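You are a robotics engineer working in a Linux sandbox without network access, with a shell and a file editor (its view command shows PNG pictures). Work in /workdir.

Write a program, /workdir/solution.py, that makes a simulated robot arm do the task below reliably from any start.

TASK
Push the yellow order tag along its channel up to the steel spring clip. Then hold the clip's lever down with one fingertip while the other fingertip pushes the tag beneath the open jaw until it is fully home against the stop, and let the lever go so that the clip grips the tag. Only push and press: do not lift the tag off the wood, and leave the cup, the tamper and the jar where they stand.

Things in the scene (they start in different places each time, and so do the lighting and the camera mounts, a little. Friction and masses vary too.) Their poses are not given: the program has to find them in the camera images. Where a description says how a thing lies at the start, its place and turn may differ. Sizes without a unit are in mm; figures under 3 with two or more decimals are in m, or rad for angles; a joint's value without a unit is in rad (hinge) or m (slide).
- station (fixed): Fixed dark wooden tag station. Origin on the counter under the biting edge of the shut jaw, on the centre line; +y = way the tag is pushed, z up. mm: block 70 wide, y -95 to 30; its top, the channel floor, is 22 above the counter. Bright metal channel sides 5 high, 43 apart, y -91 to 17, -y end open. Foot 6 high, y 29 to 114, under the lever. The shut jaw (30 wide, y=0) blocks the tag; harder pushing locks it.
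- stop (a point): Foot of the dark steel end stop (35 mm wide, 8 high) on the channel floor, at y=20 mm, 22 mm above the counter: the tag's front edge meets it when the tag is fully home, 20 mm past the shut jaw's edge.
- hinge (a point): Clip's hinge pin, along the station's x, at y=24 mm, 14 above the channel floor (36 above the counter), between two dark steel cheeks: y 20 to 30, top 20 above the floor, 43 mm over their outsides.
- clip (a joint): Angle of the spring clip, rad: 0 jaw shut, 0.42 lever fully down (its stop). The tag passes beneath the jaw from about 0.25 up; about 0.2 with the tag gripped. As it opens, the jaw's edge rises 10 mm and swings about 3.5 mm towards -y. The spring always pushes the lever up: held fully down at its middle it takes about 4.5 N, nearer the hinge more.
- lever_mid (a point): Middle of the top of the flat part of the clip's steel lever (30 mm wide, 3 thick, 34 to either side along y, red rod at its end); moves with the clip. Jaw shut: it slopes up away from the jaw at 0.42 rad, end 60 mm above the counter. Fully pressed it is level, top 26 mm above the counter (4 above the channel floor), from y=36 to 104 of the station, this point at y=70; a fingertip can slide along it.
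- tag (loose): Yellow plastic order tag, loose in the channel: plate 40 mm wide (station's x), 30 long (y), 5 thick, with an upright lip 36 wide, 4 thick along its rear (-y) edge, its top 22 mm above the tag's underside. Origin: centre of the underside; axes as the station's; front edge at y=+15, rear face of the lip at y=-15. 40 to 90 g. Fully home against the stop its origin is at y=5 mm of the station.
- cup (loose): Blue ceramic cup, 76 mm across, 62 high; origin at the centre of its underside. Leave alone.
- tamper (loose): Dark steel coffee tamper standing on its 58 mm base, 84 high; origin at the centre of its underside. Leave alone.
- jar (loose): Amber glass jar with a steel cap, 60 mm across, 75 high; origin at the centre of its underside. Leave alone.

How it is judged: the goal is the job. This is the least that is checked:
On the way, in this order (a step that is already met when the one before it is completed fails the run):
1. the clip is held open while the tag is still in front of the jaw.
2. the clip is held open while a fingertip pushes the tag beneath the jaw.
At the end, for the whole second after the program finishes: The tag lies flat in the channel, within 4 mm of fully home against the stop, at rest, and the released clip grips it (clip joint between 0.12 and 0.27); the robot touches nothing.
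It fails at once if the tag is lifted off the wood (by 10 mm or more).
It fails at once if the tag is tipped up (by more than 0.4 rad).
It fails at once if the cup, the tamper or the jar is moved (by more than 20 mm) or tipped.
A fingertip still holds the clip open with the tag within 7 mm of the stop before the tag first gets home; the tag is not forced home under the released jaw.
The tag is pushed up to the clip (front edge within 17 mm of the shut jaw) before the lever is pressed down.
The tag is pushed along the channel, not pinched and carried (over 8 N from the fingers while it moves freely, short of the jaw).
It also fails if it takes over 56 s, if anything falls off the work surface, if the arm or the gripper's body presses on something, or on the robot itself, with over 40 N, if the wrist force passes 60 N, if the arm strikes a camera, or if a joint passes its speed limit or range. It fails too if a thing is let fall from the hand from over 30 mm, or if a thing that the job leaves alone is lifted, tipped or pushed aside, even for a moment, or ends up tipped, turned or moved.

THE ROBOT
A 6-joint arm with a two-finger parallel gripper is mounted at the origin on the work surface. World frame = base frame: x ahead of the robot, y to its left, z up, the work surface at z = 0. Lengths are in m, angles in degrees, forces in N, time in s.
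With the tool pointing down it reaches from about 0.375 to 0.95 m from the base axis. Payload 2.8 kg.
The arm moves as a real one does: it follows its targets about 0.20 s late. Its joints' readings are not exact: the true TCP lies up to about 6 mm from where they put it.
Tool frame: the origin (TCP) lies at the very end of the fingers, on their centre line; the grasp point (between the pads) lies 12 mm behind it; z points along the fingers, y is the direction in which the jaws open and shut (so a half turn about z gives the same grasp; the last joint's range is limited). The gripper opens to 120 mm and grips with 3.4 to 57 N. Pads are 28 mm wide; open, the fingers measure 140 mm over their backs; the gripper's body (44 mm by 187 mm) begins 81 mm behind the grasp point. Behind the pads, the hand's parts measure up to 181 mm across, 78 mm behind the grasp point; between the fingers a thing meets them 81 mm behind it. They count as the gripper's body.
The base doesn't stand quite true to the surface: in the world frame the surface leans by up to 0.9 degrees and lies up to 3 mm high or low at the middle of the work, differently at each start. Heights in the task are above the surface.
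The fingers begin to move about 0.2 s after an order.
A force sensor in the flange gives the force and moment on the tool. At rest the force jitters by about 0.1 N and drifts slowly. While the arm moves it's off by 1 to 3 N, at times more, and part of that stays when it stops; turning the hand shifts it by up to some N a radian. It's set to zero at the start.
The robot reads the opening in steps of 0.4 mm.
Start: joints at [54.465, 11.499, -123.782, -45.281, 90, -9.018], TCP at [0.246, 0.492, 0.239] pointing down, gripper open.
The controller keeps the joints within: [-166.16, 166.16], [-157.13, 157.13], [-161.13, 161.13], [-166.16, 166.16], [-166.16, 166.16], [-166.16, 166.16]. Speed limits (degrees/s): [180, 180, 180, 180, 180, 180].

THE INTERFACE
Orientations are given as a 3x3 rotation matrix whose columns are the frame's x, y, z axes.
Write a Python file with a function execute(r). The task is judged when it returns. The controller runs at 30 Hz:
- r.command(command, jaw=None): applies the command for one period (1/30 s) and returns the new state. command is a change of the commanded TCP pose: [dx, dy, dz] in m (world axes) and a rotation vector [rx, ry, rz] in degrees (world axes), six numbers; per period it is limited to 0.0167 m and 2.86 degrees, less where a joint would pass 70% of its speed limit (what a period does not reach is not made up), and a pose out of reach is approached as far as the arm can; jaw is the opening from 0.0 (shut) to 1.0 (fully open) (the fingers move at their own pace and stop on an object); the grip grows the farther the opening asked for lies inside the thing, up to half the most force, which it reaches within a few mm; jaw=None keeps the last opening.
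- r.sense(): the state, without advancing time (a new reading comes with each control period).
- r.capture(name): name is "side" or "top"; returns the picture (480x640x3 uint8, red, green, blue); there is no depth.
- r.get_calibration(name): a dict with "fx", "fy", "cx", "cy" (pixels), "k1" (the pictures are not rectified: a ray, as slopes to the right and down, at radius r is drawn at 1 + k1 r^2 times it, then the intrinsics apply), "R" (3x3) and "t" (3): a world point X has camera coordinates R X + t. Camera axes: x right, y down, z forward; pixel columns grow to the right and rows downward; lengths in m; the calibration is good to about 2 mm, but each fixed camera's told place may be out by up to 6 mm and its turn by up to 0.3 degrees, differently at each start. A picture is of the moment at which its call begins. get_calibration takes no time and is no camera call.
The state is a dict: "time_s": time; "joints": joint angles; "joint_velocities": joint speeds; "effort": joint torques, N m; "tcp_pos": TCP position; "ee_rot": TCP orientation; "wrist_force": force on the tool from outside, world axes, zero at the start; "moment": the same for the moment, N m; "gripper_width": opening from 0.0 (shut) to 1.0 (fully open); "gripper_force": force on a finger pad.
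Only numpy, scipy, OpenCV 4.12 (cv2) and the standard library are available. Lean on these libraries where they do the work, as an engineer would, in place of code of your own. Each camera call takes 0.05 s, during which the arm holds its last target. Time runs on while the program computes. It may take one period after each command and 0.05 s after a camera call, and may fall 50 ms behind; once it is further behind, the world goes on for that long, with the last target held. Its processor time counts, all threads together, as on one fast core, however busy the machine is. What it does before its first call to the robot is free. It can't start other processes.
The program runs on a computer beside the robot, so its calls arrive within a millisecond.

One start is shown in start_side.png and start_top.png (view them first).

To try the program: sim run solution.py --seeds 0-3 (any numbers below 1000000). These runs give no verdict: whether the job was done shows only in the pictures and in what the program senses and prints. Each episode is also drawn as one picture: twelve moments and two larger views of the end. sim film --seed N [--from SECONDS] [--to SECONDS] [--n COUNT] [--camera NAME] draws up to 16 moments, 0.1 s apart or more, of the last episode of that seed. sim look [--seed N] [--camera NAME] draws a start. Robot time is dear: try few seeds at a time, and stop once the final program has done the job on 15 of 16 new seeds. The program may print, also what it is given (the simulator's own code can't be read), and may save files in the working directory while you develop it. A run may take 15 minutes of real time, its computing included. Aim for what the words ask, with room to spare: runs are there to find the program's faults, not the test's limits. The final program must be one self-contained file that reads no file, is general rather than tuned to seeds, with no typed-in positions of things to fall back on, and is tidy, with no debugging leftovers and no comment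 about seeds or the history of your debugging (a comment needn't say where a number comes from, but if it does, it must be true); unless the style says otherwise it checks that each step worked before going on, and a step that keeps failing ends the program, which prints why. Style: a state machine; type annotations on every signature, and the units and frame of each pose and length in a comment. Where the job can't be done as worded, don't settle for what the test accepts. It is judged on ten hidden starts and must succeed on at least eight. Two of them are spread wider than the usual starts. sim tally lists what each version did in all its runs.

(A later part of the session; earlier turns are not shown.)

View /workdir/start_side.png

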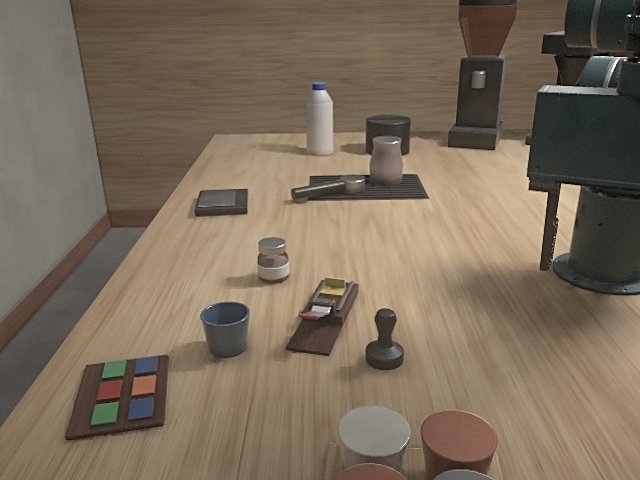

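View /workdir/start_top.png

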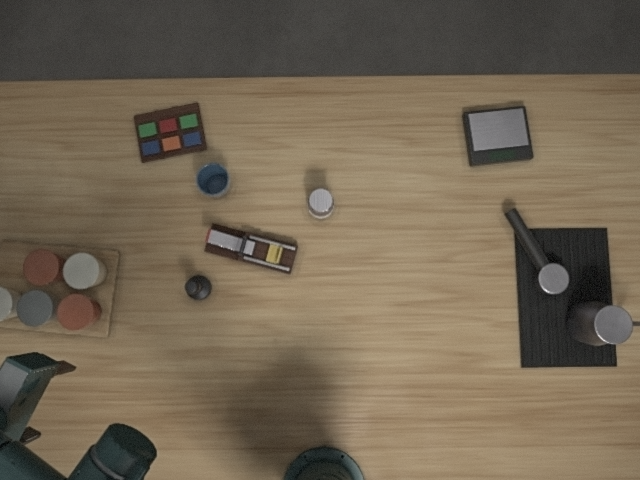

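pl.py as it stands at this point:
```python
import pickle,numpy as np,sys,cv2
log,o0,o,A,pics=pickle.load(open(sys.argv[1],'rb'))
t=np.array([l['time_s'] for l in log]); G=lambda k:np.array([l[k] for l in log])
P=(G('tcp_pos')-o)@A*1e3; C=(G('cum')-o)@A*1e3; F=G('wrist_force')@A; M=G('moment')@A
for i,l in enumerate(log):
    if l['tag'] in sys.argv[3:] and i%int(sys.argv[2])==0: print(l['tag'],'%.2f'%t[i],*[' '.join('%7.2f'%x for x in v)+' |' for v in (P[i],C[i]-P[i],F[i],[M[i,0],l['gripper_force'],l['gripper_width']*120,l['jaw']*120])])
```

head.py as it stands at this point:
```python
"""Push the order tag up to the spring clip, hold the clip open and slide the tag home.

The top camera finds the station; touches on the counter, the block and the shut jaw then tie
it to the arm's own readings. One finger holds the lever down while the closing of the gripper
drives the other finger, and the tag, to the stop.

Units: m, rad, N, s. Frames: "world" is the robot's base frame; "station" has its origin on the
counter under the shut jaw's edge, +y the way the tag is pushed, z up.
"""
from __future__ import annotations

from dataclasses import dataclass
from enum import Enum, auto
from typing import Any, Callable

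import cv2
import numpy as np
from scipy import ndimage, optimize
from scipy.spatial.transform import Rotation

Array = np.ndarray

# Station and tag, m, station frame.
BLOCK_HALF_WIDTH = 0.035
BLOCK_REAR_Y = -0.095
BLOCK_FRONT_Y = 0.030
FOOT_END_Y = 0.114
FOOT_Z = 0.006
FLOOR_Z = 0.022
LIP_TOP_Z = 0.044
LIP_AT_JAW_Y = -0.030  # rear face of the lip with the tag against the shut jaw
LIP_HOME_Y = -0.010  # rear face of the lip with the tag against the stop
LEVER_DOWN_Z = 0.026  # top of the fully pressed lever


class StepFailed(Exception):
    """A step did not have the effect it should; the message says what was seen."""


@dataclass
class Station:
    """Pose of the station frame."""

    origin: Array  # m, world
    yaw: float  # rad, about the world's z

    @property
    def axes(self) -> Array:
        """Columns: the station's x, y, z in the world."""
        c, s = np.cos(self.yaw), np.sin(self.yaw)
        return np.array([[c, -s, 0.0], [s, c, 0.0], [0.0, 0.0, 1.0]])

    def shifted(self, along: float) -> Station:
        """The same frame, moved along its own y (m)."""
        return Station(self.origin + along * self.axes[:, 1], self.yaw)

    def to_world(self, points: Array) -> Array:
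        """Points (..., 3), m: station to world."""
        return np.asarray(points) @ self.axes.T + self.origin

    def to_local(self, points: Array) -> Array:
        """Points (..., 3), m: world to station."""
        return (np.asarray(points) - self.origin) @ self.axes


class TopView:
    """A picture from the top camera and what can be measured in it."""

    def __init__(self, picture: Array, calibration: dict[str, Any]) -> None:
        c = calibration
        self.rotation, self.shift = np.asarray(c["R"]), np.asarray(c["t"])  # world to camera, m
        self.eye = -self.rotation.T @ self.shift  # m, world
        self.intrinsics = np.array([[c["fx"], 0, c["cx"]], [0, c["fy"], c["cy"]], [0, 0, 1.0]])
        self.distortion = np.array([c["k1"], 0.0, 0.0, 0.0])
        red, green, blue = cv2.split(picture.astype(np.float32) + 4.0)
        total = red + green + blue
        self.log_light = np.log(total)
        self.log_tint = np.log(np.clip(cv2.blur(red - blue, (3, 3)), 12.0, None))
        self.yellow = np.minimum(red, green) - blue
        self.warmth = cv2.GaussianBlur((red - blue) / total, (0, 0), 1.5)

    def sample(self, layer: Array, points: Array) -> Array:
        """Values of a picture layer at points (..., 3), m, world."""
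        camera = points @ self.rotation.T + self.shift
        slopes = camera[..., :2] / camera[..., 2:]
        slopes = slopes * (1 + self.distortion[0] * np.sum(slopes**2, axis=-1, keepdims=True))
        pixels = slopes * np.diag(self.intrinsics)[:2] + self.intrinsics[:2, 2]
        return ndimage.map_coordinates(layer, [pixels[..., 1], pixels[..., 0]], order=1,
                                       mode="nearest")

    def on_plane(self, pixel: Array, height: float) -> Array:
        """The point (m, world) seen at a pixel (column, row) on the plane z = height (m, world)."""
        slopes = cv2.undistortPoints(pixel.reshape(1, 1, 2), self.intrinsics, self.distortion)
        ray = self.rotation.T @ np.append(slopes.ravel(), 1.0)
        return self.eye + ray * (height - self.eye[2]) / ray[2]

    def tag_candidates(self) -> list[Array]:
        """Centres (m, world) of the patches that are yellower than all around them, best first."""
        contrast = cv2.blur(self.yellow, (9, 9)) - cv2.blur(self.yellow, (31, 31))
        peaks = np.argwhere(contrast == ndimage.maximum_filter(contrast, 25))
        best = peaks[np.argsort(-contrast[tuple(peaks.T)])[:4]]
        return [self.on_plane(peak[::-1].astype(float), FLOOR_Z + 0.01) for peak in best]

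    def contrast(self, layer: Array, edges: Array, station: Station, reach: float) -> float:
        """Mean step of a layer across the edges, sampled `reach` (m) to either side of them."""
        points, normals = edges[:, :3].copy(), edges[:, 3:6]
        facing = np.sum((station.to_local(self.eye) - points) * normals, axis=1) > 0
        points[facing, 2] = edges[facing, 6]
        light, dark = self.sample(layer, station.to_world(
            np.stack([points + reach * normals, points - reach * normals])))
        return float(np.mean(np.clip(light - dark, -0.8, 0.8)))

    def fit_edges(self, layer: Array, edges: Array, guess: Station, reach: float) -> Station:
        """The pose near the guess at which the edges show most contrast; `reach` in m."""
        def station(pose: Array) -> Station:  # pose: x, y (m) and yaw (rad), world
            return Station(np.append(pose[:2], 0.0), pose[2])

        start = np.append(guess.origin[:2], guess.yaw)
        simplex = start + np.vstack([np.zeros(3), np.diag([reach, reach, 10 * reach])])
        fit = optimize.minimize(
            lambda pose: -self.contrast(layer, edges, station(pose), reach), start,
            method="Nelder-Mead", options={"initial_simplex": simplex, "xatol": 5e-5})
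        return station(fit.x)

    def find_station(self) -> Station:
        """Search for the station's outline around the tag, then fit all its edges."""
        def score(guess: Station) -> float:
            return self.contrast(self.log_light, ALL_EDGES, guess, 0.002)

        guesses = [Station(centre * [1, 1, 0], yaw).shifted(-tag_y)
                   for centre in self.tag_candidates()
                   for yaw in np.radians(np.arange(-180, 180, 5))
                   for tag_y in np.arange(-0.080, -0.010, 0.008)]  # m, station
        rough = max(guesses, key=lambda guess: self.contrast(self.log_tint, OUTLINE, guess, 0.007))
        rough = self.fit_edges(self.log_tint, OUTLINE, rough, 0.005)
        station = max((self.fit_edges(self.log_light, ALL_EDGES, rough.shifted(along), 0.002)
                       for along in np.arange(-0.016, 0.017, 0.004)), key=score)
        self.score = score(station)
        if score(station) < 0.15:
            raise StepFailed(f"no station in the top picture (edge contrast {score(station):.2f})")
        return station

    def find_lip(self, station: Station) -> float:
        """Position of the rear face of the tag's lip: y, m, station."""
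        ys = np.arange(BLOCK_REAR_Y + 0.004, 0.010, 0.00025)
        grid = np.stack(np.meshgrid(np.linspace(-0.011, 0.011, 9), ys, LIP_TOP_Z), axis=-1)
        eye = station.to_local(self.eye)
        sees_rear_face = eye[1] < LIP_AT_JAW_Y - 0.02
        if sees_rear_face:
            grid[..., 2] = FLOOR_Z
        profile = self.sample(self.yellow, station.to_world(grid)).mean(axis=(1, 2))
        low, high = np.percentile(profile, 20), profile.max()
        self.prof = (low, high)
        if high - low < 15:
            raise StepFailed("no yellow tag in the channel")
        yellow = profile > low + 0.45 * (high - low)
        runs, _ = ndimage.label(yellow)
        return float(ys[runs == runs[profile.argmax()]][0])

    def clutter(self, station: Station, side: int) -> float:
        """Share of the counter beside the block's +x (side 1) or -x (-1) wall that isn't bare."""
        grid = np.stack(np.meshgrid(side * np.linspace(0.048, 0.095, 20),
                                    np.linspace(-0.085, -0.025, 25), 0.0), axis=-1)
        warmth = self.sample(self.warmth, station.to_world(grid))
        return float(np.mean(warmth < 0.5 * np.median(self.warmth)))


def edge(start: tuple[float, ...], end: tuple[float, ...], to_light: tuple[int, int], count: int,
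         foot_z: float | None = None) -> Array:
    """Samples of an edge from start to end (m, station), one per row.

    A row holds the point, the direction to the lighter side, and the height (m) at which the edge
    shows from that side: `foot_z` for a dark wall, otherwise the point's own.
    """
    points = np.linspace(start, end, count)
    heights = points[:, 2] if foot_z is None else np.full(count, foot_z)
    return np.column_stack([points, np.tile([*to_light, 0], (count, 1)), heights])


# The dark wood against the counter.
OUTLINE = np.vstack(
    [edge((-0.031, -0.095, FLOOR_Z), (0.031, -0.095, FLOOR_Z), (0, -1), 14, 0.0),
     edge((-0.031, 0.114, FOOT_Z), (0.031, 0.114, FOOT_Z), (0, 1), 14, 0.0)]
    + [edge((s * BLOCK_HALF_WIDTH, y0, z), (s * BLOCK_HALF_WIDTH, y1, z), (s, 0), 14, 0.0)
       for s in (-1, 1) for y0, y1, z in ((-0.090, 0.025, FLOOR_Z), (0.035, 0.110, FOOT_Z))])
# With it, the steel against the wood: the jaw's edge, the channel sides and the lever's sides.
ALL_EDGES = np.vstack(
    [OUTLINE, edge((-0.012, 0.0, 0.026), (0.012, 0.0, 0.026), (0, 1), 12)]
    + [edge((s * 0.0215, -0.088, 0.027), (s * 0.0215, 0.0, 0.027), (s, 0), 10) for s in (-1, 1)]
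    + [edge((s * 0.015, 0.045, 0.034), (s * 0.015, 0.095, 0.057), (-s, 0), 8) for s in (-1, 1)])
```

```bash
cd /workdir; cat > solution.py <<'E'
"""Push the order tag up to the spring clip, hold the clip open and slide the tag home.

The top camera finds the station; light touches on the counter, the block and (through the tag)
the shut jaw then tie it to the arm's own readings. One finger holds the lever down while the
closing of the gripper drives the other finger, and the tag, to the stop.

Units: m, rad, N, s. Frames: "world" is the robot's base frame; "station" has its origin on the
counter under the shut jaw's edge, +y the way the tag is pushed, z up.
"""
from __future__ import annotations

from collections import Counter, deque
from enum import Enum, auto
from typing import Any, Callable

import cv2
import numpy as np
from scipy import ndimage, optimize
from scipy.spatial.transform import Rotation

Array = np.ndarray

# Station and tag: m, station frame.
BLOCK_HALF_WIDTH = 0.035
BLOCK_REAR_Y = -0.095
FOOT_END_Y = 0.114
FOOT_Z = 0.006
FLOOR_Z = 0.022
LIP_TOP_Z = 0.044
LIP_AT_JAW_Y = -0.030  # rear face of the tag's lip with the tag against the shut jaw
LIP_HOME_Y = -0.010  # the same with the tag against the stop
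HINGE_Y = 0.024
LEVER_DOWN_Z = 0.026  # top of the fully pressed lever
LEVER_DROP = 0.010  # from the hinge pin down to the plane of the lever's top
CLIP_OPEN = 0.42  # rad, lever fully down
CLIP_GRIPPING = (0.12, 0.27)  # rad, range with the tag gripped

# Robot.
PERIOD = 1 / 30  # s
ARM_LAG = 0.2  # s
MIN_REACH = 0.39  # m from the base axis
MAX_OPENING = 0.120  # m
FINGER_HALF_WIDTH = 0.014  # m, along the tool's x
FINGER_THICKNESS = 0.010  # m, along the tool's y

# Plan: lengths in m, station frame.
SIGHT_ERROR = 0.019  # allowed between the station as seen and as felt, along x or y
HEIGHT_ERROR = 0.013  # the same along z
TRAVEL_Z = 0.150  # fingertips well above the cup, the tamper and the jar
HOVER_Z = 0.075  # fingertips above all of the station
PUSH_Z = 0.030  # fingertips above the channel sides, low on the lip
TOUCH_X = BLOCK_HALF_WIDTH + FINGER_HALF_WIDTH + SIGHT_ERROR  # spot beside the block, either side
TOUCH_Y = -0.050
TOUCH_ROOM = 0.033  # bare counter needed around that spot
LIP_GAP = 0.007  # finger to lip while the lever goes down: the opening jaw swings towards the tag
LEVER_FINGER_Y = 0.077  # inner face of the finger that presses the lever
HOME_TOLERANCE = 0.003
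HAND_TILT = np.radians(1.2)  # rad: keeps the tag's finger off the floor if the counter leans
TOUCH_SPEED = 0.007  # m/s
TOUCH_FORCE = 1.2  # N on the fingers: more than it takes to slide the tag
BUMP_FORCE = 20.0  # N at the wrist: ends any motion
MAX_FAILURES = 3  # of any one step
TIME_LIMIT = 52.0  # s: leaves time to lift the hand clear


class StepFailed(Exception):
    """A step did not have the effect it should; the message says what was found."""


class Station:
    """Pose of the station frame: origin (m, world) and yaw (rad, about the world's z)."""

    def __init__(self, origin: Array, yaw: float) -> None:
        self.origin, self.yaw = origin, yaw
        c, s = np.cos(yaw), np.sin(yaw)
        self.axes = np.array([[c, -s, 0.0], [s, c, 0.0], [0.0, 0.0, 1.0]])  # station to world

    def shifted(self, x: float = 0.0, y: float = 0.0, z: float = 0.0) -> Station:
        """The same frame, moved along its own axes (m)."""
        return Station(self.point(x, y, z), self.yaw)

    def point(self, x: float, y: float, z: float) -> Array:
        """A point, m: station to world."""
        return self.to_world(np.array([x, y, z]))

    def to_world(self, points: Array) -> Array:
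        """Points (..., 3), m: station to world."""
        return points @ self.axes.T + self.origin

    def to_local(self, points: Array) -> Array:
        """Points (..., 3), m: world to station."""
        return (points - self.origin) @ self.axes


def edge(start: tuple[float, ...], end: tuple[float, ...], to_light: tuple[int, int], count: int,
         wall: bool = False) -> Array:
    """Samples of an edge from start to end (m, station), one per row.

    A row holds the point, the direction to the lighter side, and the height (m, station) at which
    the edge shows from that side: the counter's for a dark wall, otherwise the point's own.
    """
    points = np.linspace(start, end, count)
    heights = np.zeros(count) if wall else points[:, 2]
    return np.column_stack([points, np.tile([*to_light, 0], (count, 1)), heights])


# The dark wood against the counter: m, station.
OUTLINE = np.vstack(
    [edge((-0.031, BLOCK_REAR_Y, FLOOR_Z), (0.031, BLOCK_REAR_Y, FLOOR_Z), (0, -1), 14, True),
     edge((-0.031, FOOT_END_Y, FOOT_Z), (0.031, FOOT_END_Y, FOOT_Z), (0, 1), 14, True)]
    + [edge((s * BLOCK_HALF_WIDTH, y0, z), (s * BLOCK_HALF_WIDTH, y1, z), (s, 0), 14, True)
       for s in (-1, 1) for y0, y1, z in ((-0.090, 0.025, FLOOR_Z), (0.035, 0.110, FOOT_Z))])
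# With it, steel against wood (the shut jaw's edge, the channel sides, the lever): m, station.
ALL_EDGES = np.vstack(
    [OUTLINE, edge((-0.012, 0.0, 0.026), (0.012, 0.0, 0.026), (0, 1), 12)]
    + [edge((s * 0.0215, -0.088, 0.027), (s * 0.0215, 0.0, 0.027), (s, 0), 10) for s in (-1, 1)]
    + [edge((s * 0.015, 0.045, 0.034), (s * 0.015, 0.095, 0.057), (-s, 0), 8) for s in (-1, 1)])


class TopView:
    """A picture from the top camera and what can be measured in it."""

    def __init__(self, picture: Array, calibration: dict[str, Any]) -> None:
        c = calibration
        self.rotation, self.shift = np.asarray(c["R"]), np.asarray(c["t"])  # world to camera, m
        self.eye = -self.rotation.T @ self.shift  # m, world
        self.intrinsics = np.array([[c["fx"], 0, c["cx"]], [0, c["fy"], c["cy"]], [0, 0, 1.0]])
        self.distortion = np.array([c["k1"], 0.0, 0.0, 0.0])
        red, green, blue = cv2.split(picture.astype(np.float32) + 4.0)
        self.log_light = np.log(red + green + blue)
        self.log_tint = np.log(np.maximum(cv2.blur(red - blue, (3, 3)), 12.0))
        self.yellow = np.minimum(red, green) - blue
        self.warmth = cv2.GaussianBlur((red - blue) / (red + green + blue), (0, 0), 1.5)

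    def sample(self, layer: Array, points: Array) -> Array:
        """Values of a picture layer at points (..., 3), m, world."""
        camera = points @ self.rotation.T + self.shift
        slopes = camera[..., :2] / camera[..., 2:]
        slopes = slopes * (1 + self.distortion[0] * np.sum(slopes**2, axis=-1, keepdims=True))
        pixels = slopes * np.diag(self.intrinsics)[:2] + self.intrinsics[:2, 2]
        return ndimage.map_coordinates(layer, [pixels[..., 1], pixels[..., 0]], order=1,
                                       mode="nearest")

    def on_plane(self, pixel: Array, height: float) -> Array:
        """The point (m, world) seen at a pixel (column, row) on the plane z = height (m, world)."""
        slopes = cv2.undistortPoints(pixel.reshape(1, 1, 2), self.intrinsics, self.distortion)
        ray = self.rotation.T @ np.append(slopes.ravel(), 1.0)
        return self.eye + ray * (height - self.eye[2]) / ray[2]

    def tag_candidates(self) -> list[Array]:
        """Centres (m, world) of the patches that are most yellow against their surroundings."""
        excess = cv2.blur(self.yellow, (9, 9)) - cv2.blur(self.yellow, (31, 31))
        peaks = np.argwhere(excess == ndimage.maximum_filter(excess, 25))
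        best = peaks[np.argsort(-excess[tuple(peaks.T)])[:4]]
        return [self.on_plane(peak[::-1].astype(float), FLOOR_Z + 0.01) for peak in best]

    def contrast(self, layer: Array, edges: Array, station: Station, reach: float) -> float:
        """Mean step of a layer across the edges, sampled `reach` (m) to either side of them."""
        points, normals = edges[:, :3].copy(), edges[:, 3:6]
        facing = np.sum((station.to_local(self.eye) - points) * normals, axis=1) > 0
        points[facing, 2] = edges[facing, 6]
        light, dark = self.sample(layer, station.to_world(
            np.stack([points + reach * normals, points - reach * normals])))
        return float(np.mean(np.clip(light - dark, -0.8, 0.8)))

    def fit_edges(self, layer: Array, edges: Array, guess: Station, reach: float) -> Station:
        """The pose near the guess at which the edges show most contrast; `reach` in m."""
        def station(pose: Array) -> Station:  # pose: x, y (m) and yaw (rad), world
            return Station(np.append(pose[:2], 0.0), pose[2])

        def cost(pose: Array) -> float:
            return -self.contrast(layer, edges, station(pose), reach)

        start = np.append(guess.origin[:2], guess.yaw)
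        simplex = start + np.vstack([np.zeros(3), np.diag([reach, reach, 10 * reach])])
        return station(optimize.minimize(cost, start, method="Nelder-Mead",
                                         options={"initial_simplex": simplex, "xatol": 5e-5}).x)

    def find_station(self) -> Station:
        """Search for the station's outline around the tag, then fit all its edges."""
        def outline_score(guess: Station) -> float:
            return self.contrast(self.log_tint, OUTLINE, guess, 0.007)

        def edge_score(guess: Station) -> float:
            return self.contrast(self.log_light, ALL_EDGES, guess, 0.002)

        guesses = [Station(centre * [1, 1, 0], yaw).shifted(y=-tag_y)
                   for centre in self.tag_candidates()
                   for yaw in np.radians(np.arange(-180, 180, 5))
                   for tag_y in np.arange(-0.080, -0.010, 0.008)]  # m, station
        rough = self.fit_edges(self.log_tint, OUTLINE, max(guesses, key=outline_score), 0.005)
        fits = [self.fit_edges(self.log_light, ALL_EDGES, rough.shifted(y=along), 0.002)
                for along in np.arange(-0.016, 0.017, 0.004)]  # m, station
        best = max(fits, key=edge_score)
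        if edge_score(best) < 0.18:
            raise StepFailed(f"no station in the top picture (contrast {edge_score(best):.2f})")
        return best

    def find_lip(self, station: Station) -> float:
        """Position of the rear face of the tag's lip: y, m, station."""
        ys = np.arange(BLOCK_REAR_Y + 0.003, 0.010, 0.00025)
        # The yellow begins at the foot of that face if the camera sees it, else at its top.
        heights = np.where(station.to_local(self.eye)[1] < ys, FLOOR_Z, LIP_TOP_Z)
        grid = np.stack(np.broadcast_arrays(np.linspace(-0.011, 0.011, 9)[:, None], ys, heights), -1)
        profile = self.sample(self.yellow, station.to_world(grid)).mean(axis=0)
        low, high = np.percentile(profile, 20), profile.max()
        if high - low < 12:
            raise StepFailed("no yellow tag in the channel")
        runs, _ = ndimage.label(profile > low + 0.45 * (high - low))
        return float(ys[runs == runs[profile.argmax()]][0])

    def room(self, station: Station, side: int) -> float:
        """Radius (m) of bare counter around the touch spot on the station's +x or -x side."""
        x, y = np.meshgrid(np.arange(-0.012, 0.070, 0.002), np.arange(-0.070, 0.070, 0.002))
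        grid = np.stack([side * (TOUCH_X + x), TOUCH_Y + y, np.zeros_like(x)], axis=-1)
        covered = self.sample(self.warmth, station.to_world(grid)) < 0.5 * np.median(self.warmth)
        return float(np.min(np.hypot(x, y)[covered], initial=0.070))


class Arm:
    """Guarded motions of the arm and the gripper. Positions are of the TCP: m, world."""

    def __init__(self, robot: Any) -> None:
        self.robot = robot
        self.state = robot.sense()
        self.aim = self.position  # where the orders given so far will bring the TCP to rest
        self.opening_order = self.opening  # m

    @property
    def position(self) -> Array:
        return np.array(self.state["tcp_pos"])

    @property
    def opening(self) -> float:
        """Distance between the pads, m."""
        return self.state["gripper_width"] * MAX_OPENING

    @property
    def finger_load(self) -> float:
        """Contact force on both fingers together, N."""
        return 2 * self.state["gripper_force"]

    def tick(self, shift: Array = np.zeros(3), turn: Array = np.zeros(3)) -> None:
        """One control period: shift (m) and turn (rotation vector, rad), world axes."""
        self.state = self.robot.command(np.concatenate([shift, np.degrees(turn)]),
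                                        float(np.clip(self.opening_order / MAX_OPENING, 0, 1)))
        self.aim = self.aim + shift

    def wait(self, seconds: float) -> None:
        for _ in range(round(seconds / PERIOD)):
            self.tick()

    def follow(self, path: Callable[[float], Array], seconds: float, max_load: float,
               turn: Array = np.zeros(3)) -> None:
        """Ease along path(0..1) (m, world) while turning (rad, world); stop at a contact (N)."""
        shares = (1 - np.cos(np.linspace(0, np.pi, round(max(seconds, 0.3) / PERIOD) + 1))) / 2
        rest = np.array(self.state["wrist_force"])
        for before, share in zip(shares, shares[1:]):
            self.tick(path(share) - self.aim, (share - before) * turn)
            bump = np.linalg.norm(self.state["wrist_force"] - rest)
            if self.finger_load > max_load or bump > BUMP_FORCE:
                load = max(self.finger_load, bump)
                self.rebound()
                raise StepFailed(f"the hand met something unexpected ({load:.1f} N)")

    def rebound(self) -> None:
        """Take back the part of the orders that the arm has not yet carried out."""
        ahead = self.aim - self.position
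        count = int(np.linalg.norm(ahead) / 0.015) + 1
        for _ in range(count):
            self.tick(-ahead / count)

    def glide(self, goal: Array, speed: float = 0.12, max_load: float = 3.0) -> None:
        """Move straight to the goal (m, world) at a mean speed in m/s; max_load in N."""
        start = self.aim
        self.follow(lambda share: start + share * (goal - start),
                    float(np.linalg.norm(goal - start)) / speed, max_load)

    def swing(self, goal: Array, attitude: Array) -> None:
        """Travel about the base axis to the goal (m, world) and attitude (tool axes, world)."""
        start, end = (np.array([np.hypot(p[0], p[1]), np.arctan2(p[1], p[0]), p[2]])
                      for p in (self.aim, goal))  # radius (m), bearing (rad), height (m)

        def path(share: float) -> Array:
            radius, bearing, height = start + share * (end - start)
            return np.array([radius * np.cos(bearing), radius * np.sin(bearing), height])

        turn = Rotation.from_matrix(attitude @ self.state["ee_rot"].T).as_rotvec()
        seconds = max(np.linalg.norm(goal - self.aim) / 0.27, np.linalg.norm(turn) / 0.8)
        self.follow(path, seconds, 3.0, turn)

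    def settle_at(self, goal: Array, attitude: Array) -> None:
        """Swing to a pose (m, world; tool axes, world) and work off the tracking error."""
        for _ in range(4):
            self.swing(goal, attitude)
            self.wait(0.45)
            self.aim = self.position
            turn = Rotation.from_matrix(attitude @ self.state["ee_rot"].T).magnitude()
            if np.linalg.norm(goal - self.aim) < 0.0015 and turn < np.radians(0.3):
                return
        if np.linalg.norm(goal - self.aim) > 0.004 or turn > np.radians(1.0):
            raise StepFailed("the arm cannot reach the pose it needs")

    def touch(self, direction: Array, distance: float, what: str, speed: float = TOUCH_SPEED,
              rise: float = TOUCH_FORCE) -> Array:
        """Creep along a direction (world) until the finger load jumps; return where (m, world).

        distance (m) is the most it goes, speed is in m/s, rise (N) is the jump that counts.
        """
        loads = deque([self.finger_load], maxlen=6)
        rest = np.array(self.state["wrist_force"])
        for _ in range(round((distance / speed + ARM_LAG) / PERIOD)):
            self.tick(direction * speed * PERIOD)
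            if self.finger_load - loads[0] > rise:
                contact = self.position
                self.tick(-direction * speed * ARM_LAG)
                return contact
            if np.linalg.norm(self.state["wrist_force"] - rest) > BUMP_FORCE:
                self.rebound()
                raise StepFailed(f"the hand bumped into something on the way to {what}")
            loads.append(self.finger_load)
        raise StepFailed(f"did not feel {what}")

    def await_opening(self) -> None:
        """Wait for the fingers to reach the opening that was ordered."""
        for _ in range(round(2.5 / PERIOD)):
            if abs(self.opening - self.opening_order) < 0.0012:
                return
            self.tick()
        raise StepFailed("the fingers did not reach their opening")


class Step(Enum):
    LOOK = auto()
    TOUCH_COUNTER = auto()
    TOUCH_BLOCK = auto()
    PUSH_TO_JAW = auto()
    PRESS_LEVER = auto()
    SLIDE_HOME = auto()
    RELEASE = auto()
    INSPECT = auto()
    DONE = auto()


class Job:
    """The state machine: each step acts, checks its effect and returns the next step."""

    def __init__(self, robot: Any) -> None:
        self.robot = robot
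        self.arm = Arm(robot)
        # The start pose (m, world; tool axes, world) leaves the top camera a clear view.
        self.park = self.arm.position, np.array(self.arm.state["ee_rot"])
        self.seen: Station | None = None  # the station as the camera has it
        self.station = Station(np.zeros(3), 0.0)  # as the arm's readings have it; set by look()
        self.attitude = np.eye(3)  # working attitude: tool axes, world; set by look()
        self.side = 0  # side of the block to touch: +1 or -1 along the station's x
        self.lip_y = 0.0  # rear face of the tag's lip: m, station
        self.block_felt = False
        self.jaw_felt = False

    def run(self) -> None:
        """Run the steps; after a failure, lift clear and take a fresh look."""
        actions = {Step.LOOK: self.look, Step.TOUCH_COUNTER: self.touch_counter,
                   Step.TOUCH_BLOCK: self.touch_block, Step.PUSH_TO_JAW: self.push_to_jaw,
                   Step.PRESS_LEVER: self.press_lever, Step.SLIDE_HOME: self.slide_home,
                   Step.RELEASE: self.release, Step.INSPECT: self.inspect}
        failures: Counter[Step] = Counter()
        step = Step.LOOK
        while step is not Step.DONE:
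            if self.arm.state["time_s"] > TIME_LIMIT:
                self.lift_clear()
                print(f"Stopped: out of time before {step.name}.")
                return
            try:
                step = actions[step]()
            except StepFailed as failure:
                failures[step] += 1
                print(f"{step.name} failed: {failure}.")
                self.lift_clear()
                if failures[step] >= MAX_FAILURES:
                    print(f"Stopped: {step.name} keeps failing.")
                    return
                step = Step.LOOK
        print("Done: the tag is home and gripped.")

    def lift_clear(self) -> None:
        """Back away from the tag's lip, so as not to drag it up, and rise to travel height."""
        arm = self.arm
        rise = self.station.origin[2] + TRAVEL_Z - arm.aim[2]  # m
        if rise < 0.005:
            return
        try:
            arm.glide(arm.aim - 0.004 * self.station.axes[:, 1], max_load=np.inf)
            arm.glide(arm.aim + [0.0, 0.0, 0.025], 0.05, np.inf)
            arm.glide(arm.aim + [0.0, 0.0, max(rise - 0.025, 0.0)], max_load=np.inf)
        except StepFailed as failure:
            print(f"While lifting clear, {failure}.")

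    def clear_view(self) -> TopView:
        """Take the arm out of the way and average a few top pictures."""
        if np.linalg.norm(self.arm.aim - self.park[0]) > 0.02:
            self.arm.swing(*self.park)
            self.arm.wait(ARM_LAG)
        pictures = [self.robot.capture("top") for _ in range(3)]
        return TopView(np.mean(pictures, axis=0), self.robot.get_calibration("top"))

    def tcp(self) -> Array:
        """The TCP now: m, station."""
        return self.station.to_local(self.arm.position)

    def go_above(self, x: float, y: float) -> None:
        """Bring the hand to hover height over a place (m, station)."""
        if self.tcp()[2] > TRAVEL_Z - 0.02:
            self.arm.settle_at(self.station.point(x, y, TRAVEL_Z), self.attitude)
        else:
            self.arm.glide(self.station.point(*self.station.to_local(self.arm.aim)[:2], HOVER_Z))
        self.arm.glide(self.station.point(x, y, HOVER_Z))

    def look(self) -> Step:
        """Find the station and the tag, and choose where to carry on."""
        view = self.clear_view()
        if self.seen is None:
            self.seen = view.find_station()
        self.lip_y = view.find_lip(self.seen)
        if not self.block_felt:
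            self.station = self.seen
            self.side = self.free_side(view)
            pointing_down = np.diag([1.0, -1.0, -1.0])
            if self.seen.axes[1, 1] < 0:  # the equivalent half turn spares the last joint
                pointing_down = np.diag([-1.0, 1.0, -1.0])
            tilt = Rotation.from_euler("x", -HAND_TILT).as_matrix()
            self.attitude = self.seen.axes @ tilt @ pointing_down
            return Step.TOUCH_COUNTER
        if not self.jaw_felt or self.lip_y < LIP_AT_JAW_Y - 0.006:
            return Step.PUSH_TO_JAW
        return Step.PRESS_LEVER

    def free_side(self, view: TopView) -> int:
        """The side of the block that is in reach and has the most bare counter."""
        rooms = {side: view.room(self.station, side) for side in (-1, 1)
                 if np.hypot(*self.station.point(side * TOUCH_X, TOUCH_Y, 0.0)[:2]) > MIN_REACH}
        if max(rooms.values(), default=0.0) < TOUCH_ROOM:
            raise StepFailed("no room beside the block to feel for it")
        return max(rooms, key=rooms.get)

    def touch_counter(self) -> Step:
        """Feel the counter beside the block: this fixes the station's height."""
        arm, x = self.arm, self.side * TOUCH_X
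        arm.opening_order = 0.0
        self.go_above(x, TOUCH_Y)
        arm.await_opening()
        arm.glide(self.station.point(x, TOUCH_Y, HEIGHT_ERROR), 0.06)
        arm.wait(ARM_LAG)
        contact = arm.touch(-self.station.axes[:, 2], 2 * HEIGHT_ERROR, "the counter")
        self.station = self.station.shifted(z=self.station.to_local(contact)[2])
        arm.glide(self.station.point(x, TOUCH_Y, FLOOR_Z / 2), 0.04, np.inf)
        return Step.TOUCH_BLOCK

    def touch_block(self) -> Step:
        """Feel the block's wall: this fixes the channel's centre line."""
        arm = self.arm
        contact = arm.touch(-self.side * self.station.axes[:, 0], 2 * SIGHT_ERROR, "the block")
        expected = self.side * (BLOCK_HALF_WIDTH + FINGER_HALF_WIDTH)  # m, station
        self.station = self.station.shifted(x=self.station.to_local(contact)[0] - expected)
        arm.glide(self.station.point(expected + self.side * 0.008, TOUCH_Y, FLOOR_Z / 2),
                  max_load=np.inf)
        self.block_felt = True
        return Step.PUSH_TO_JAW

    def push_to_jaw(self) -> Step:
        """Push the tag with the shut fingers until it meets the jaw: this fixes the station's y."""
        arm = self.arm
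        arm.opening_order = 0.0
        behind = FINGER_THICKNESS + SIGHT_ERROR  # m, from the TCP to the lip as seen
        self.go_above(0.0, self.lip_y - behind)
        arm.await_opening()
        arm.glide(self.station.point(0.0, self.lip_y - behind, PUSH_Z), 0.06)
        arm.glide(self.station.point(0.0, LIP_AT_JAW_Y - behind, PUSH_Z), 0.025, 5.0)
        contact = arm.touch(self.station.axes[:, 1], 2 * SIGHT_ERROR, "the jaw behind the tag")
        lip_y = self.station.to_local(contact)[1] + FINGER_THICKNESS + arm.opening / 2
        arm.glide(arm.aim - 0.006 * self.station.axes[:, 1], max_load=np.inf)
        if abs(lip_y - LIP_AT_JAW_Y) > SIGHT_ERROR:
            raise StepFailed(f"the tag stuck {1000 * (LIP_AT_JAW_Y - lip_y):.0f} mm from the jaw")
        self.station = self.station.shifted(y=lip_y - LIP_AT_JAW_Y)
        self.lip_y, self.jaw_felt = LIP_AT_JAW_Y, True
        return Step.PRESS_LEVER

    def press_lever(self) -> Step:
        """With one finger behind the lip, press the lever to its stop with the other."""
        arm = self.arm
        rear_y = min(self.lip_y, LIP_AT_JAW_Y) - LIP_GAP  # the tag's finger: m, station
        opening = min(LEVER_FINGER_Y - rear_y, MAX_OPENING)  # m
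        y = rear_y + opening / 2  # the TCP: m, station
        down_z = LEVER_DOWN_Z + np.sin(HAND_TILT) * (opening / 2 + FINGER_THICKNESS)  # the same
        self.go_above(0.0, y)
        arm.opening_order = opening
        arm.await_opening()
        arm.glide(self.station.point(0.0, y, down_z + 0.007), 0.03, 9.0)
        arm.wait(ARM_LAG)
        spring = arm.finger_load  # N
        if spring < 0.7:
            raise StepFailed("the finger missed the lever")
        contact = arm.touch(-self.station.axes[:, 2], 0.012, "the lever's stop", 0.005)
        short = self.station.to_local(contact)[2] - down_z  # m
        if abs(short) > 0.0045:
            raise StepFailed(f"the lever stopped {1000 * short:.1f} mm above where it should")
        arm.wait(0.4)
        for _ in range(round(1.0 / PERIOD)):  # ease off the stop, so that the finger slides lightly
            if arm.finger_load < 2 * spring + 1.0:
                break
            arm.tick(np.array([0.0, 0.0, 0.0015 * PERIOD]))
        return Step.SLIDE_HOME

    def slide_home(self) -> Step:
        """Close the gripper with the arm still, until the tag meets the stop."""
        arm = self.arm
        home_opening = 2 * (self.tcp()[1] - LIP_HOME_Y)  # m
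        loads = deque([arm.finger_load], maxlen=6)
        while arm.finger_load - loads[0] < 2 * TOUCH_FORCE:
            if arm.finger_load < 0.7:
                raise StepFailed("the finger slipped off the lever")
            if arm.opening_order < home_opening - 0.016:
                raise StepFailed("did not feel the stop behind the tag")
            loads.append(arm.finger_load)
            speed = 0.025 if arm.opening_order > home_opening + 0.008 else 0.010  # m/s
            arm.opening_order -= speed * PERIOD
            arm.tick()
        arm.wait(0.3)
        short = LIP_HOME_Y - (self.tcp()[1] - arm.opening / 2)  # m
        arm.opening_order = arm.opening + 0.006  # off the lip, or the rising finger would lift it
        arm.wait(0.7)
        if abs(short) > HOME_TOLERANCE:
            raise StepFailed(f"the tag stopped {1000 * short:.1f} mm short of home")
        return Step.RELEASE

    def release(self) -> Step:
        """Let the lever up slowly; the height at which it stays behind gives the clip's angle."""
        arm = self.arm
        down = self.tcp()  # m, station
        while arm.finger_load > 0.2:
            if self.tcp()[2] > down[2] + 0.025:
                raise StepFailed("the fingers do not come free")
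            arm.tick(np.array([0.0, 0.0, 0.010 * PERIOD]))
        here = self.tcp()  # m, station
        # The finger's outer edge from the hinge pin: m, along the station's y and z.
        along = here[1] + arm.opening / 2 + FINGER_THICKNESS - HINGE_Y
        up = here[2] - down[2] - LEVER_DROP
        angle = CLIP_OPEN - np.arctan2(up, along) - np.arcsin(LEVER_DROP / np.hypot(along, up))
        if not CLIP_GRIPPING[0] < angle < CLIP_GRIPPING[1]:
            raise StepFailed(f"the clip came to rest at {angle:.2f} rad, not on the tag")
        arm.glide(self.station.point(here[0], here[1], TRAVEL_Z))
        return Step.INSPECT

    def inspect(self) -> Step:
        """See that the tag has stayed home."""
        short = LIP_HOME_Y - self.clear_view().find_lip(self.seen)  # m
        if short > 0.004:
            raise StepFailed(f"the tag lies {1000 * short:.1f} mm short of home")
        return Step.DONE


def execute(r: Any) -> None:
    """Do the job with the robot r."""
    Job(r).run()
E
cat > wrap.py <<'E'

# ---- development instrumentation ----
import pickle, time as _t
def execute(r):
    job=Job(r); arm=job.arm; log=[]; cur=['']; pics={}
    tick=arm.tick
    def t2(*a):
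        tick(*a); log.append(dict(arm.state,tag=cur[0],cum=arm.aim.copy(),jaw=arm.opening_order/.12))
    arm.tick=t2
    def wrap(n):
        f=getattr(job,n)
        def g():
            cur[0]=n; k=len(log)
            try: return f()
            finally:
                print(f"{n:13s} t={arm.state['time_s']:.1f} peak={max([2*l['gripper_force'] for l in log[k:]],default=0):.1f} tcp={(job.tcp()*1e3).round(1)} w={arm.opening*1e3:.1f} load={arm.finger_load:.1f}", DBG.pop() if DBG else '')
        setattr(job,n,g)
    for n in 'look touch_counter touch_block push_to_jaw press_lever slide_home release inspect'.split(): wrap(n)
    job.run()
    print('seen',job.seen.origin.round(3),round(np.degrees(job.seen.yaw),1),'offset',(job.seen.to_local(job.station.origin)*1e3).round(1),'side',job.side)
    for n in('top','side'): pics[n]=(np.mean([r.capture(n) for _ in range(2)],0).astype('uint8'),r.get_calibration(n))
    pics['seen']=(job.seen.origin,job.seen.yaw)
    pickle.dump((log,job.seen.origin,job.station.origin,job.station.axes,pics),open(f'data/r{int(_t.time()*1000)}.pkl','wb'))
DBG=[]
E
cat > mk.py <<'E'
s=open('solution.py').read()
for a,m in [("        if abs(short) > 0.0045","f'short={short*1e3:.1f} spring={spring:.1f}'"),("        if abs(short) > HOME_TOL","f'short={short*1e3:.1f}'"),("        if not CLIP_GRIPPING[0]","f'angle={angle:.3f}'"),("        if short > 0.004:","f'short={short*1e3:.1f}'"),("        if max(rooms.values()","f'{rooms} lip={self.lip_y*1e3:.1f}'")]:
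    assert a in s,a
    s=s.replace(a,f"        DBG.append({m})\n"+a)
open('dev.py','w').write(s+open('wrap.py').read())
E
cat > tv2.py <<'E'
import pickle,glob
from solution import *
cal=pickle.load(open(sorted(glob.glob('data/g*'))[0],'rb'))['ctop']
for f in sorted(glob.glob('looks/top*')):
    v=TopView(cv2.imread(f)[...,::-1],cal); st=v.find_station()
    print(f[9:-4],st.origin[:2].round(2),round(np.degrees(st.yaw)),round(v.contrast(v.log_light,ALL_EDGES,st,.002),2),round(v.find_lip(st)*1e3),[round(v.room(st,s)*1e3) for s in(-1,1)])
E
python3 tv2.py; python3 mk.py; sim run dev.py --seeds 0; python3 pl.py $(ls data/r*|tail -1) 3 press_lever slide_home release | tail -95
```

```text
10 [ 0.57 -0.04] -23 0.37 -72 [70, 47]
11 [ 0.48 -0.01] -27 0.41 -45 [70, 70]
12 [ 0.62 -0.03] -20 0.44 -70 [70, 57]
13 [0.6  0.11] -14 0.37 -46 [70, 68]
14 [0.59 0.  ] 19 0.37 -59 [70, 64]
15 [0.55 0.05] -28 0.39 -71 [70, 42]
16 [ 0.53 -0.13] -8 0.47 -73 [70, 47]
17 [ 0.7  -0.03] -9 0.37 -65 [70, 70]
18 [0.54 0.03] -26 0.37 -58 [70, 70]
19 [0.53 0.14] -26 0.37 -54 [70, 57]
20 [0.46 0.04] 1 0.44 -75 [70, 70]
21 [ 0.45 -0.04] -23 0.45 -46 [70, 70]
22 [ 0.54 -0.05] 9 0.47 -45 [70, 67]
23 [0.68 0.11] -24 0.42 -50 [70, 70]
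24 [ 0.5  -0.16] -2 0.42 -58 [70, 64]
25 [ 0.55 -0.11] -6 0.35 -67 [70, 70]
26 [0.66 0.02] 10 0.36 -58 [70, 70]
27 [ 0.56 -0.  ] -12 0.39 -52 [70, 50]
28 [ 0.6  -0.05] -28 0.44 -66 [70, 64]
29 [0.45 0.02] -13 0.5 -77 [70, 64]
30 [ 0.63 -0.04] 6 0.38 -49 [70, 67]
31 [0.62 0.03] -4 0.48 -76 [70, 70]
32 [0.53 0.07] -9 0.42 -46 [70, 70]
33 [0.52 0.09] -16 0.44 -66 [70, 55]
34 [0.53 0.  ] 7 0.32 -51 [70, 50]
35 [0.49 0.05] 26 0.36 -77 [70, 62]
36 [ 0.52 -0.  ] -7 0.43 -63 [70, 70]
37 [0.68 0.06] 12 0.51 -63 [70, 70]
38 [ 0.48 -0.06] 6 0.34 -74 [70, 63]
39 [0.62 0.07] -11 0.47 -51 [70, 65]
seed 0: ran (39.12 s, 0.27 s of it while the program computed)
  peaks (forces smoothed over 0.04 s; joint_speed as a share of its limit): {'wrist_N': 11.05, 'joint_speed': 0.26}
  printed:
    look          t=0.0 peak=0.0 tcp=[-559.9  290.1  234.8] w=120.0 load=0.0 {-1: 0.07, 1: 0.056568542494923796} lip=-49.0
    touch_counter t=8.0 peak=9.9 tcp=[-67.5 -49.7   1.8] w=0.4 load=0.0 
    touch_block   t=10.2 peak=4.8 tcp=[-49.1 -50.   11.1] w=0.4 load=0.0 
    push_to_jaw   t=15.2 peak=3.9 tcp=[ -0.2 -40.1  29.6] w=0.4 load=3.9 
    press_lever   t=15.2 peak=3.3 tcp=[ -0.1 -40.1  29.6] w=0.4 load=1.8 
    PRESS_LEVER failed: the hand met something unexpected (3.3 N).
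    look          t=19.4 peak=0.0 tcp=[-550.4  297.7  234.5] w=0.4 load=0.0 
    press_lever   t=29.3 peak=7.9 tcp=[ 0.4 19.3 26.5] w=115.1 load=7.6 short=-0.8 spring=2.4
    slide_home    t=33.1 peak=9.7 tcp=[ 0.6 15.3 27.7] w=63.2 load=7.8 short=0.4
    release       t=35.0 peak=7.8 tcp=[ -3.9  17.9 135. ] w=63.2 load=0.0 angle=0.239
    inspect       t=37.5 peak=0.0 tcp=[-550.4  297.8  235. ] w=63.2 load=0.0 short=2.7
    Done: the tag is home and gripped.
    seen [ 0.604 -0.027  0.   ] -27.8 offset [-7.2 -6.7  0.5] side -1
seed 0 drawn, picture: /workdir/pics/film_4_0.png
1 run
press_lever 25.50   -1.69   18.93   48.20 |    1.69    0.57   -7.00 |    5.89   -2.48    2.14 |    0.13    0.71  115.12  115.00 |
press_lever 25.60   -1.57   19.57   44.12 |    1.57   -0.07   -6.01 |    5.63   -2.62    1.97 |    0.20    0.84  115.12  115.00 |
press_lever 25.70   -1.36   19.80   40.54 |    1.36   -0.30   -4.65 |    4.06   -2.93    3.26 |    0.23    0.94  115.12  115.00 |
press_lever 25.80   -1.06   19.66   37.69 |    1.06   -0.16   -3.04 |    3.33   -2.82    2.31 |    0.19    1.07  115.12  115.00 |
press_lever 25.90   -1.02   19.70   35.64 |    1.02   -0.20   -1.22 |    3.05   -2.52    2.23 |    0.18    1.14  115.12  115.00 |
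press_lever 26.00   -0.58   19.56   34.78 |    0.58   -0.06   -0.37 |    3.49   -2.88    3.47 |    0.10    1.18  115.12  115.00 |
press_lever 26.10   -0.43   19.52   34.46 |    0.43   -0.02   -0.21 |    3.28   -3.23    3.72 |    0.04    1.21  115.12  115.00 |
press_lever 26.20   -0.20   19.53   34.44 |    0.20   -0.03   -0.69 |    3.07   -4.02    2.93 |   -0.03    1.23  115.12  115.00 |
press_lever 26.30   -0.15   19.51   34.13 |    0.15   -0.01   -0.88 |    3.12   -3.63    2.22 |   -0.06    1.26  115.12  115.00 |
press_lever 26.40   -0.13   19.50   33.66 |    0.13    0.00   -0.92 |    2.71   -4.27    2.81 |   -0.08    1.28  115.12  115.00 |
press_lever 26.50   -0.13   19.48   33.16 |    0.13    0.02   -0.91 |    2.44   -4.39    3.24 |   -0.10    1.31  115.12  115.00 |
press_lever 26.60   -0.15   19.46   32.63 |    0.15    0.04   -0.88 |    2.43   -4.81    2.77 |   -0.12    1.35  115.12  115.00 |
press_lever 26.70   -0.16   19.46   32.12 |    0.16    0.04   -0.87 |    2.23   -4.30    2.53 |   -0.15    1.37  115.12  115.00 |
press_lever 26.80   -0.11   19.42   31.63 |    0.11    0.08   -0.88 |    3.11   -4.74    2.71 |   -0.14    1.39  115.12  115.00 |
press_lever 26.90    0.18   19.47   31.36 |   -0.18    0.03   -1.11 |    2.91   -5.17    2.93 |   -0.17    1.42  115.12  115.00 |
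press_lever 27.00    0.15   19.43   30.82 |   -0.15    0.07   -1.08 |    2.47   -4.27    3.21 |   -0.15    1.44  115.12  115.00 |
press_lever 27.10    0.13   19.38   30.30 |   -0.13    0.12   -1.06 |    3.57   -4.00    2.67 |   -0.17    1.47  115.12  115.00 |
press_lever 27.20    0.11   19.33   29.77 |   -0.11    0.17   -1.02 |    2.98   -4.54    3.11 |   -0.18    1.51  115.12  115.00 |
press_lever 27.30    0.11   19.28   29.26 |   -0.11    0.22   -1.01 |    3.65   -4.27    2.44 |   -0.23    1.55  115.12  115.00 |
press_lever 27.40    0.11   19.22   28.75 |   -0.11    0.28   -1.00 |    3.61   -4.40    3.16 |   -0.24    1.58  115.12  115.00 |
press_lever 27.50    0.11   19.15   28.22 |   -0.11    0.35   -0.97 |    3.00   -4.39    3.61 |   -0.29    1.63  115.12  115.00 |
press_lever 27.60    0.08   19.10   27.70 |   -0.08    0.40   -0.95 |    2.75   -5.44    3.83 |   -0.43    1.71  115.12  115.00 |
press_lever 27.70    0.33   19.35   27.41 |   -0.33    0.15   -1.16 |    3.43   -5.55    3.44 |   -0.40    1.69  115.12  115.00 |
press_lever 27.80    0.35   19.32   26.92 |   -0.35    0.18   -1.17 |    3.31   -6.09    3.79 |   -0.45    1.74  115.12  115.00 |
press_lever 27.90    0.44   19.29   26.62 |   -0.44    0.21   -0.21 |    1.74   -7.36    6.49 |   -0.58    3.10  115.12  115.00 |
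press_lever 28.00    0.46   19.32   26.53 |   -0.46    0.18   -0.11 |    0.78   -8.01    7.88 |   -0.65    3.73  115.12  115.00 |
press_lever 28.10    0.47   19.31   26.51 |   -0.47    0.19   -0.10 |    1.05   -7.97    8.10 |   -0.64    3.83  115.12  115.00 |
press_lever 28.20    0.46   19.31   26.52 |   -0.46    0.19   -0.11 |    0.79   -8.02    7.62 |   -0.64    3.83  115.12  115.00 |
press_lever 28.30    0.45   19.31   26.50 |   -0.45    0.19   -0.09 |    0.81   -7.76    7.86 |   -0.65    3.82  115.12  115.00 |
press_lever 28.40    0.47   19.30   26.53 |   -0.47    0.20    0.03 |    0.87   -7.93    7.89 |   -0.66    3.81  115.12  115.00 |
press_lever 28.50    0.45   19.31   26.52 |   -0.45    0.19    0.20 |    1.08   -8.17    7.78 |   -0.66    3.81  115.12  115.00 |
press_lever 28.60    0.46   19.31   26.52 |   -0.46    0.19    0.34 |    1.15   -7.66    7.87 |   -0.65    3.81  115.12  115.00 |
press_lever 28.70    0.45   19.31   26.51 |   -0.45    0.19    0.50 |    1.10   -7.97    7.81 |   -0.66    3.81  115.12  115.00 |
press_lever 28.80    0.45   19.32   26.50 |   -0.45    0.18    0.66 |    1.20   -7.75    7.82 |   -0.65    3.82  115.12  115.00 |
press_lever 28.90    0.44   19.30   26.50 |   -0.44    0.20    0.81 |    1.09   -8.05    7.97 |   -0.64    3.81  115.12  115.00 |
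press_lever 29.00    0.46   19.32   26.52 |   -0.46    0.18    0.94 |    1.31   -7.69    7.89 |   -0.64    3.81  115.12  115.00 |
press_lever 29.10    0.47   19.31   26.53 |   -0.47    0.19    1.08 |    0.82   -8.00    7.94 |   -0.65    3.81  115.12  115.00 |
press_lever 29.20    0.48   19.31   26.53 |   -0.48    0.19    1.23 |    1.15   -7.94    8.06 |   -0.65    3.81  115.12  115.00 |
press_lever 29.30    0.45   19.30   26.52 |   -0.45    0.20    1.39 |    1.17   -7.66    7.55 |   -0.65    3.81  115.12  115.00 |
slide_home 29.40    0.46   19.31   26.51 |   -0.46    0.19    1.40 |    1.18   -7.87    7.88 |   -0.65    3.81  115.12  112.50 |
slide_home 29.50    0.46   19.32   26.52 |   -0.46    0.18    1.40 |    0.92   -7.53    8.05 |   -0.66    3.81  115.12  110.00 |
slide_home 29.60    0.36   20.12   26.52 |   -0.36   -0.62    1.39 |    3.21   -4.70    3.68 |   -0.14    2.08  113.25  107.50 |
slide_home 29.70    0.28   21.25   26.67 |   -0.28   -1.75    1.24 |    5.94   -0.48    1.92 |    0.59    1.29  111.00  105.00 |
slide_home 29.80    0.33   21.17   26.65 |   -0.33   -1.67    1.27 |    5.36   -0.53    2.68 |    0.60    1.33  108.39  102.50 |
slide_home 29.90    0.38   21.22   26.75 |   -0.38   -1.72    1.16 |    5.25   -0.28    2.50 |    0.57    1.43  105.77  100.00 |
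slide_home 30.00    0.50   21.15   27.39 |   -0.50   -1.65    0.52 |    5.35   -0.41    2.38 |    0.59    1.35  103.53   97.50 |
slide_home 30.10    0.65   20.70   27.87 |   -0.65   -1.20    0.05 |    5.73   -1.22    2.88 |    0.55    1.39  100.91   95.00 |
slide_home 30.20    0.77   20.55   28.21 |   -0.77   -1.05   -0.30 |    5.48   -0.60    2.52 |    0.57    1.41   98.30   92.50 |
slide_home 30.30    0.86   20.45   28.42 |   -0.86   -0.95   -0.51 |    5.75   -0.53    2.74 |    0.58    1.43   95.68   90.00 |
slide_home 30.40    0.89   20.36   28.50 |   -0.89   -0.86   -0.59 |    5.96   -0.29    2.69 |    0.58    1.46   93.44   87.50 |
slide_home 30.50    0.96   20.29   28.57 |   -0.96   -0.79   -0.66 |    6.21   -0.25    2.77 |    0.59    1.49   90.82   85.00 |
slide_home 30.60    0.91   20.27   28.55 |   -0.91   -0.77   -0.64 |    6.32   -0.53    3.34 |    0.59    1.53   88.21   82.50 |
slide_home 30.70    0.92   20.22   28.57 |   -0.92   -0.72   -0.65 |    5.96   -0.29    3.25 |    0.59    1.57   85.96   80.00 |
slide_home 30.80    0.94   20.22   28.58 |   -0.94   -0.72   -0.67 |    5.83   -0.40    3.14 |    0.59    1.60   83.35   77.50 |
slide_home 30.90    0.94   20.24   28.60 |   -0.94   -0.74   -0.69 |    5.89   -0.36    3.80 |    0.60    1.63   80.73   75.00 |
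slide_home 31.00    0.94   20.27   28.61 |   -0.94   -0.77   -0.70 |    5.88   -0.68    3.93 |    0.60    1.66   78.49   72.50 |
slide_home 31.10    0.74   20.09   28.55 |   -0.74   -0.59   -0.63 |    6.22   -0.40    4.44 |    0.62    1.75   75.87   70.00 |
slide_home 31.20    0.47   20.07   28.44 |   -0.47   -0.57   -0.52 |    6.57   -0.06    3.93 |    0.62    1.75   73.26   67.50 |
slide_home 31.30    0.34   20.06   28.36 |   -0.34   -0.56   -0.45 |    6.32   -0.10    3.93 |    0.63    1.79   71.01   65.50 |
slide_home 31.40    0.28   20.10   28.35 |   -0.28   -0.60   -0.43 |    6.31    0.00    3.82 |    0.66    1.83   68.40   64.50 |
slide_home 31.50    0.27   20.13   28.36 |   -0.27   -0.63   -0.45 |    6.14    0.06    3.85 |    0.66    1.86   66.15   63.50 |
slide_home 31.60    0.25   20.13   28.34 |   -0.25   -0.63   -0.43 |    6.14   -0.22    3.86 |    0.67    1.88   65.03   62.50 |
slide_home 31.70    0.25   20.14   28.35 |   -0.25   -0.64   -0.43 |    6.13    0.05    3.96 |    0.67    1.89   63.91   61.50 |
slide_home 31.80    0.25   20.14   28.35 |   -0.25   -0.64   -0.43 |    6.10   -0.35    4.28 |    0.67    1.91   62.79   60.50 |
slide_home 31.90    0.25   20.16   28.34 |   -0.25   -0.66   -0.43 |    5.98   -0.10    3.78 |    0.68    1.92   62.04   59.50 |
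slide_home 32.00    0.28   19.93   28.33 |   -0.28   -0.43   -0.42 |    5.81   -0.44    4.32 |    0.54    2.35   60.92   58.50 |
slide_home 32.10    0.36   19.45   28.31 |   -0.36    0.05   -0.40 |    5.00   -1.75    5.19 |    0.29    3.09   59.80   57.50 |
slide_home 32.20    0.41   18.97   28.27 |   -0.41    0.53   -0.36 |    3.97   -3.18    6.26 |    0.00    3.74   59.05   57.17 |
slide_home 32.30    0.52   18.50   28.27 |   -0.52    1.00   -0.36 |    3.59   -4.10    7.18 |   -0.25    4.39   57.93   57.17 |
slide_home 32.40    0.55   18.21   28.25 |   -0.55    1.29   -0.33 |    2.45   -4.41    7.52 |   -0.38    4.77   57.18   57.17 |
slide_home 32.50    0.55   18.17   28.23 |   -0.55    1.33   -0.32 |    2.33   -4.54    7.62 |   -0.40    4.82   57.18   63.18 |
slide_home 32.60    0.56   18.18   28.25 |   -0.56    1.32   -0.34 |    2.45   -4.84    7.75 |   -0.42    4.86   57.18   63.18 |
slide_home 32.70    0.60   16.16   27.78 |   -0.60    3.34    0.13 |    3.90   -8.21    6.97 |   -1.11    3.71   61.30   63.18 |
slide_home 32.80    0.59   15.40   27.74 |   -0.59    4.10    0.18 |    3.29  -10.09    8.02 |   -1.40    3.93   62.79   63.18 |
slide_home 32.90    0.59   15.31   27.70 |   -0.59    4.19    0.22 |    2.50  -10.14    8.24 |   -1.41    3.87   63.16   63.18 |
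slide_home 33.00    0.58   15.29   27.65 |   -0.58    4.21    0.27 |    2.89  -10.19    8.44 |   -1.38    3.85   63.16   63.18 |
slide_home 33.10    0.59   15.29   27.66 |   -0.59    4.21    0.25 |    2.73  -10.15    8.57 |   -1.38    3.89   63.16   63.18 |
release 33.20    0.59   15.31   27.67 |   -0.59    4.19    0.91 |    2.86  -10.38    8.35 |   -1.39    3.91   63.16   63.18 |
release 33.30    0.59   15.33   27.79 |   -0.59    4.17    1.79 |    3.26   -9.68    7.67 |   -1.35    3.74   63.16   63.18 |
release 33.40    0.59   15.52   28.53 |   -0.59    3.98    2.05 |    3.45   -8.95    6.95 |   -1.25    3.52   63.16   63.18 |
release 33.50    0.56   15.70   29.42 |   -0.56    3.80    2.16 |    4.18   -8.03    5.74 |   -1.08    3.18   63.16   63.18 |
release 33.60    0.58   15.89   30.43 |   -0.58    3.61    2.15 |    5.50   -8.03    4.54 |   -0.98    2.91   63.16   63.18 |
release 33.70    0.57   16.03   31.40 |   -0.57    3.47    2.18 |    5.53   -6.89    4.53 |   -0.85    2.66   63.16   63.18 |
release 33.80    0.59   16.17   32.40 |   -0.59    3.33    2.18 |    5.66   -6.95    4.06 |   -0.82    2.48   63.16   63.18 |
release 33.90    0.55   16.34   33.31 |   -0.55    3.16    2.27 |    6.03   -9.40    4.38 |   -1.20    2.58   63.16   63.18 |
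release 34.00   -0.37   18.79   34.06 |    0.37    0.71    2.52 |    6.65   -3.67    0.63 |   -0.20    0.38   63.16   63.18 |
release 34.10   -0.39   18.93   34.91 |    0.38    0.56    3.42 |    5.75   -3.40   -0.13 |   -0.11    0.00   63.16   63.18 |
release 34.20   -0.26   19.04   36.41 |    0.21    0.43    9.17 |    5.95   -3.10   -0.80 |   -0.10    0.00   63.16   63.18 |
release 34.30   -1.13   18.83   39.55 |    1.01    0.59   18.65 |    5.42   -2.87   -1.22 |   -0.08    0.00   63.16   63.18 |
release 34.40   -0.73   18.87   48.18 |    0.52    0.49   26.61 |    5.60   -3.42   -1.33 |   -0.10    0.00   63.16   63.18 |
release 34.50   -0.33   19.00   61.40 |    0.02    0.29   32.05 |    6.02   -2.92   -0.18 |   -0.10    0.00   63.16   63.18 |
release 34.60   -0.23   19.09   77.69 |   -0.18    0.13   34.44 |    5.75   -3.68   -0.38 |   -0.08    0.00   63.16   63.18 |
release 34.70   -0.14   19.14   95.72 |   -0.36    0.03   32.99 |    5.70   -3.59   -0.97 |   -0.10    0.00   63.16   63.18 |
release 34.80   -1.01   18.83  113.00 |    0.44    0.29   28.34 |    5.20   -2.72   -0.36 |   -0.10    0.00   63.16   63.18 |
release 34.90   -2.69   18.28  127.50 |    2.08    0.82   21.08 |    4.44   -3.27    0.13 |   -0.10    0.00   63.16   63.18 |
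```

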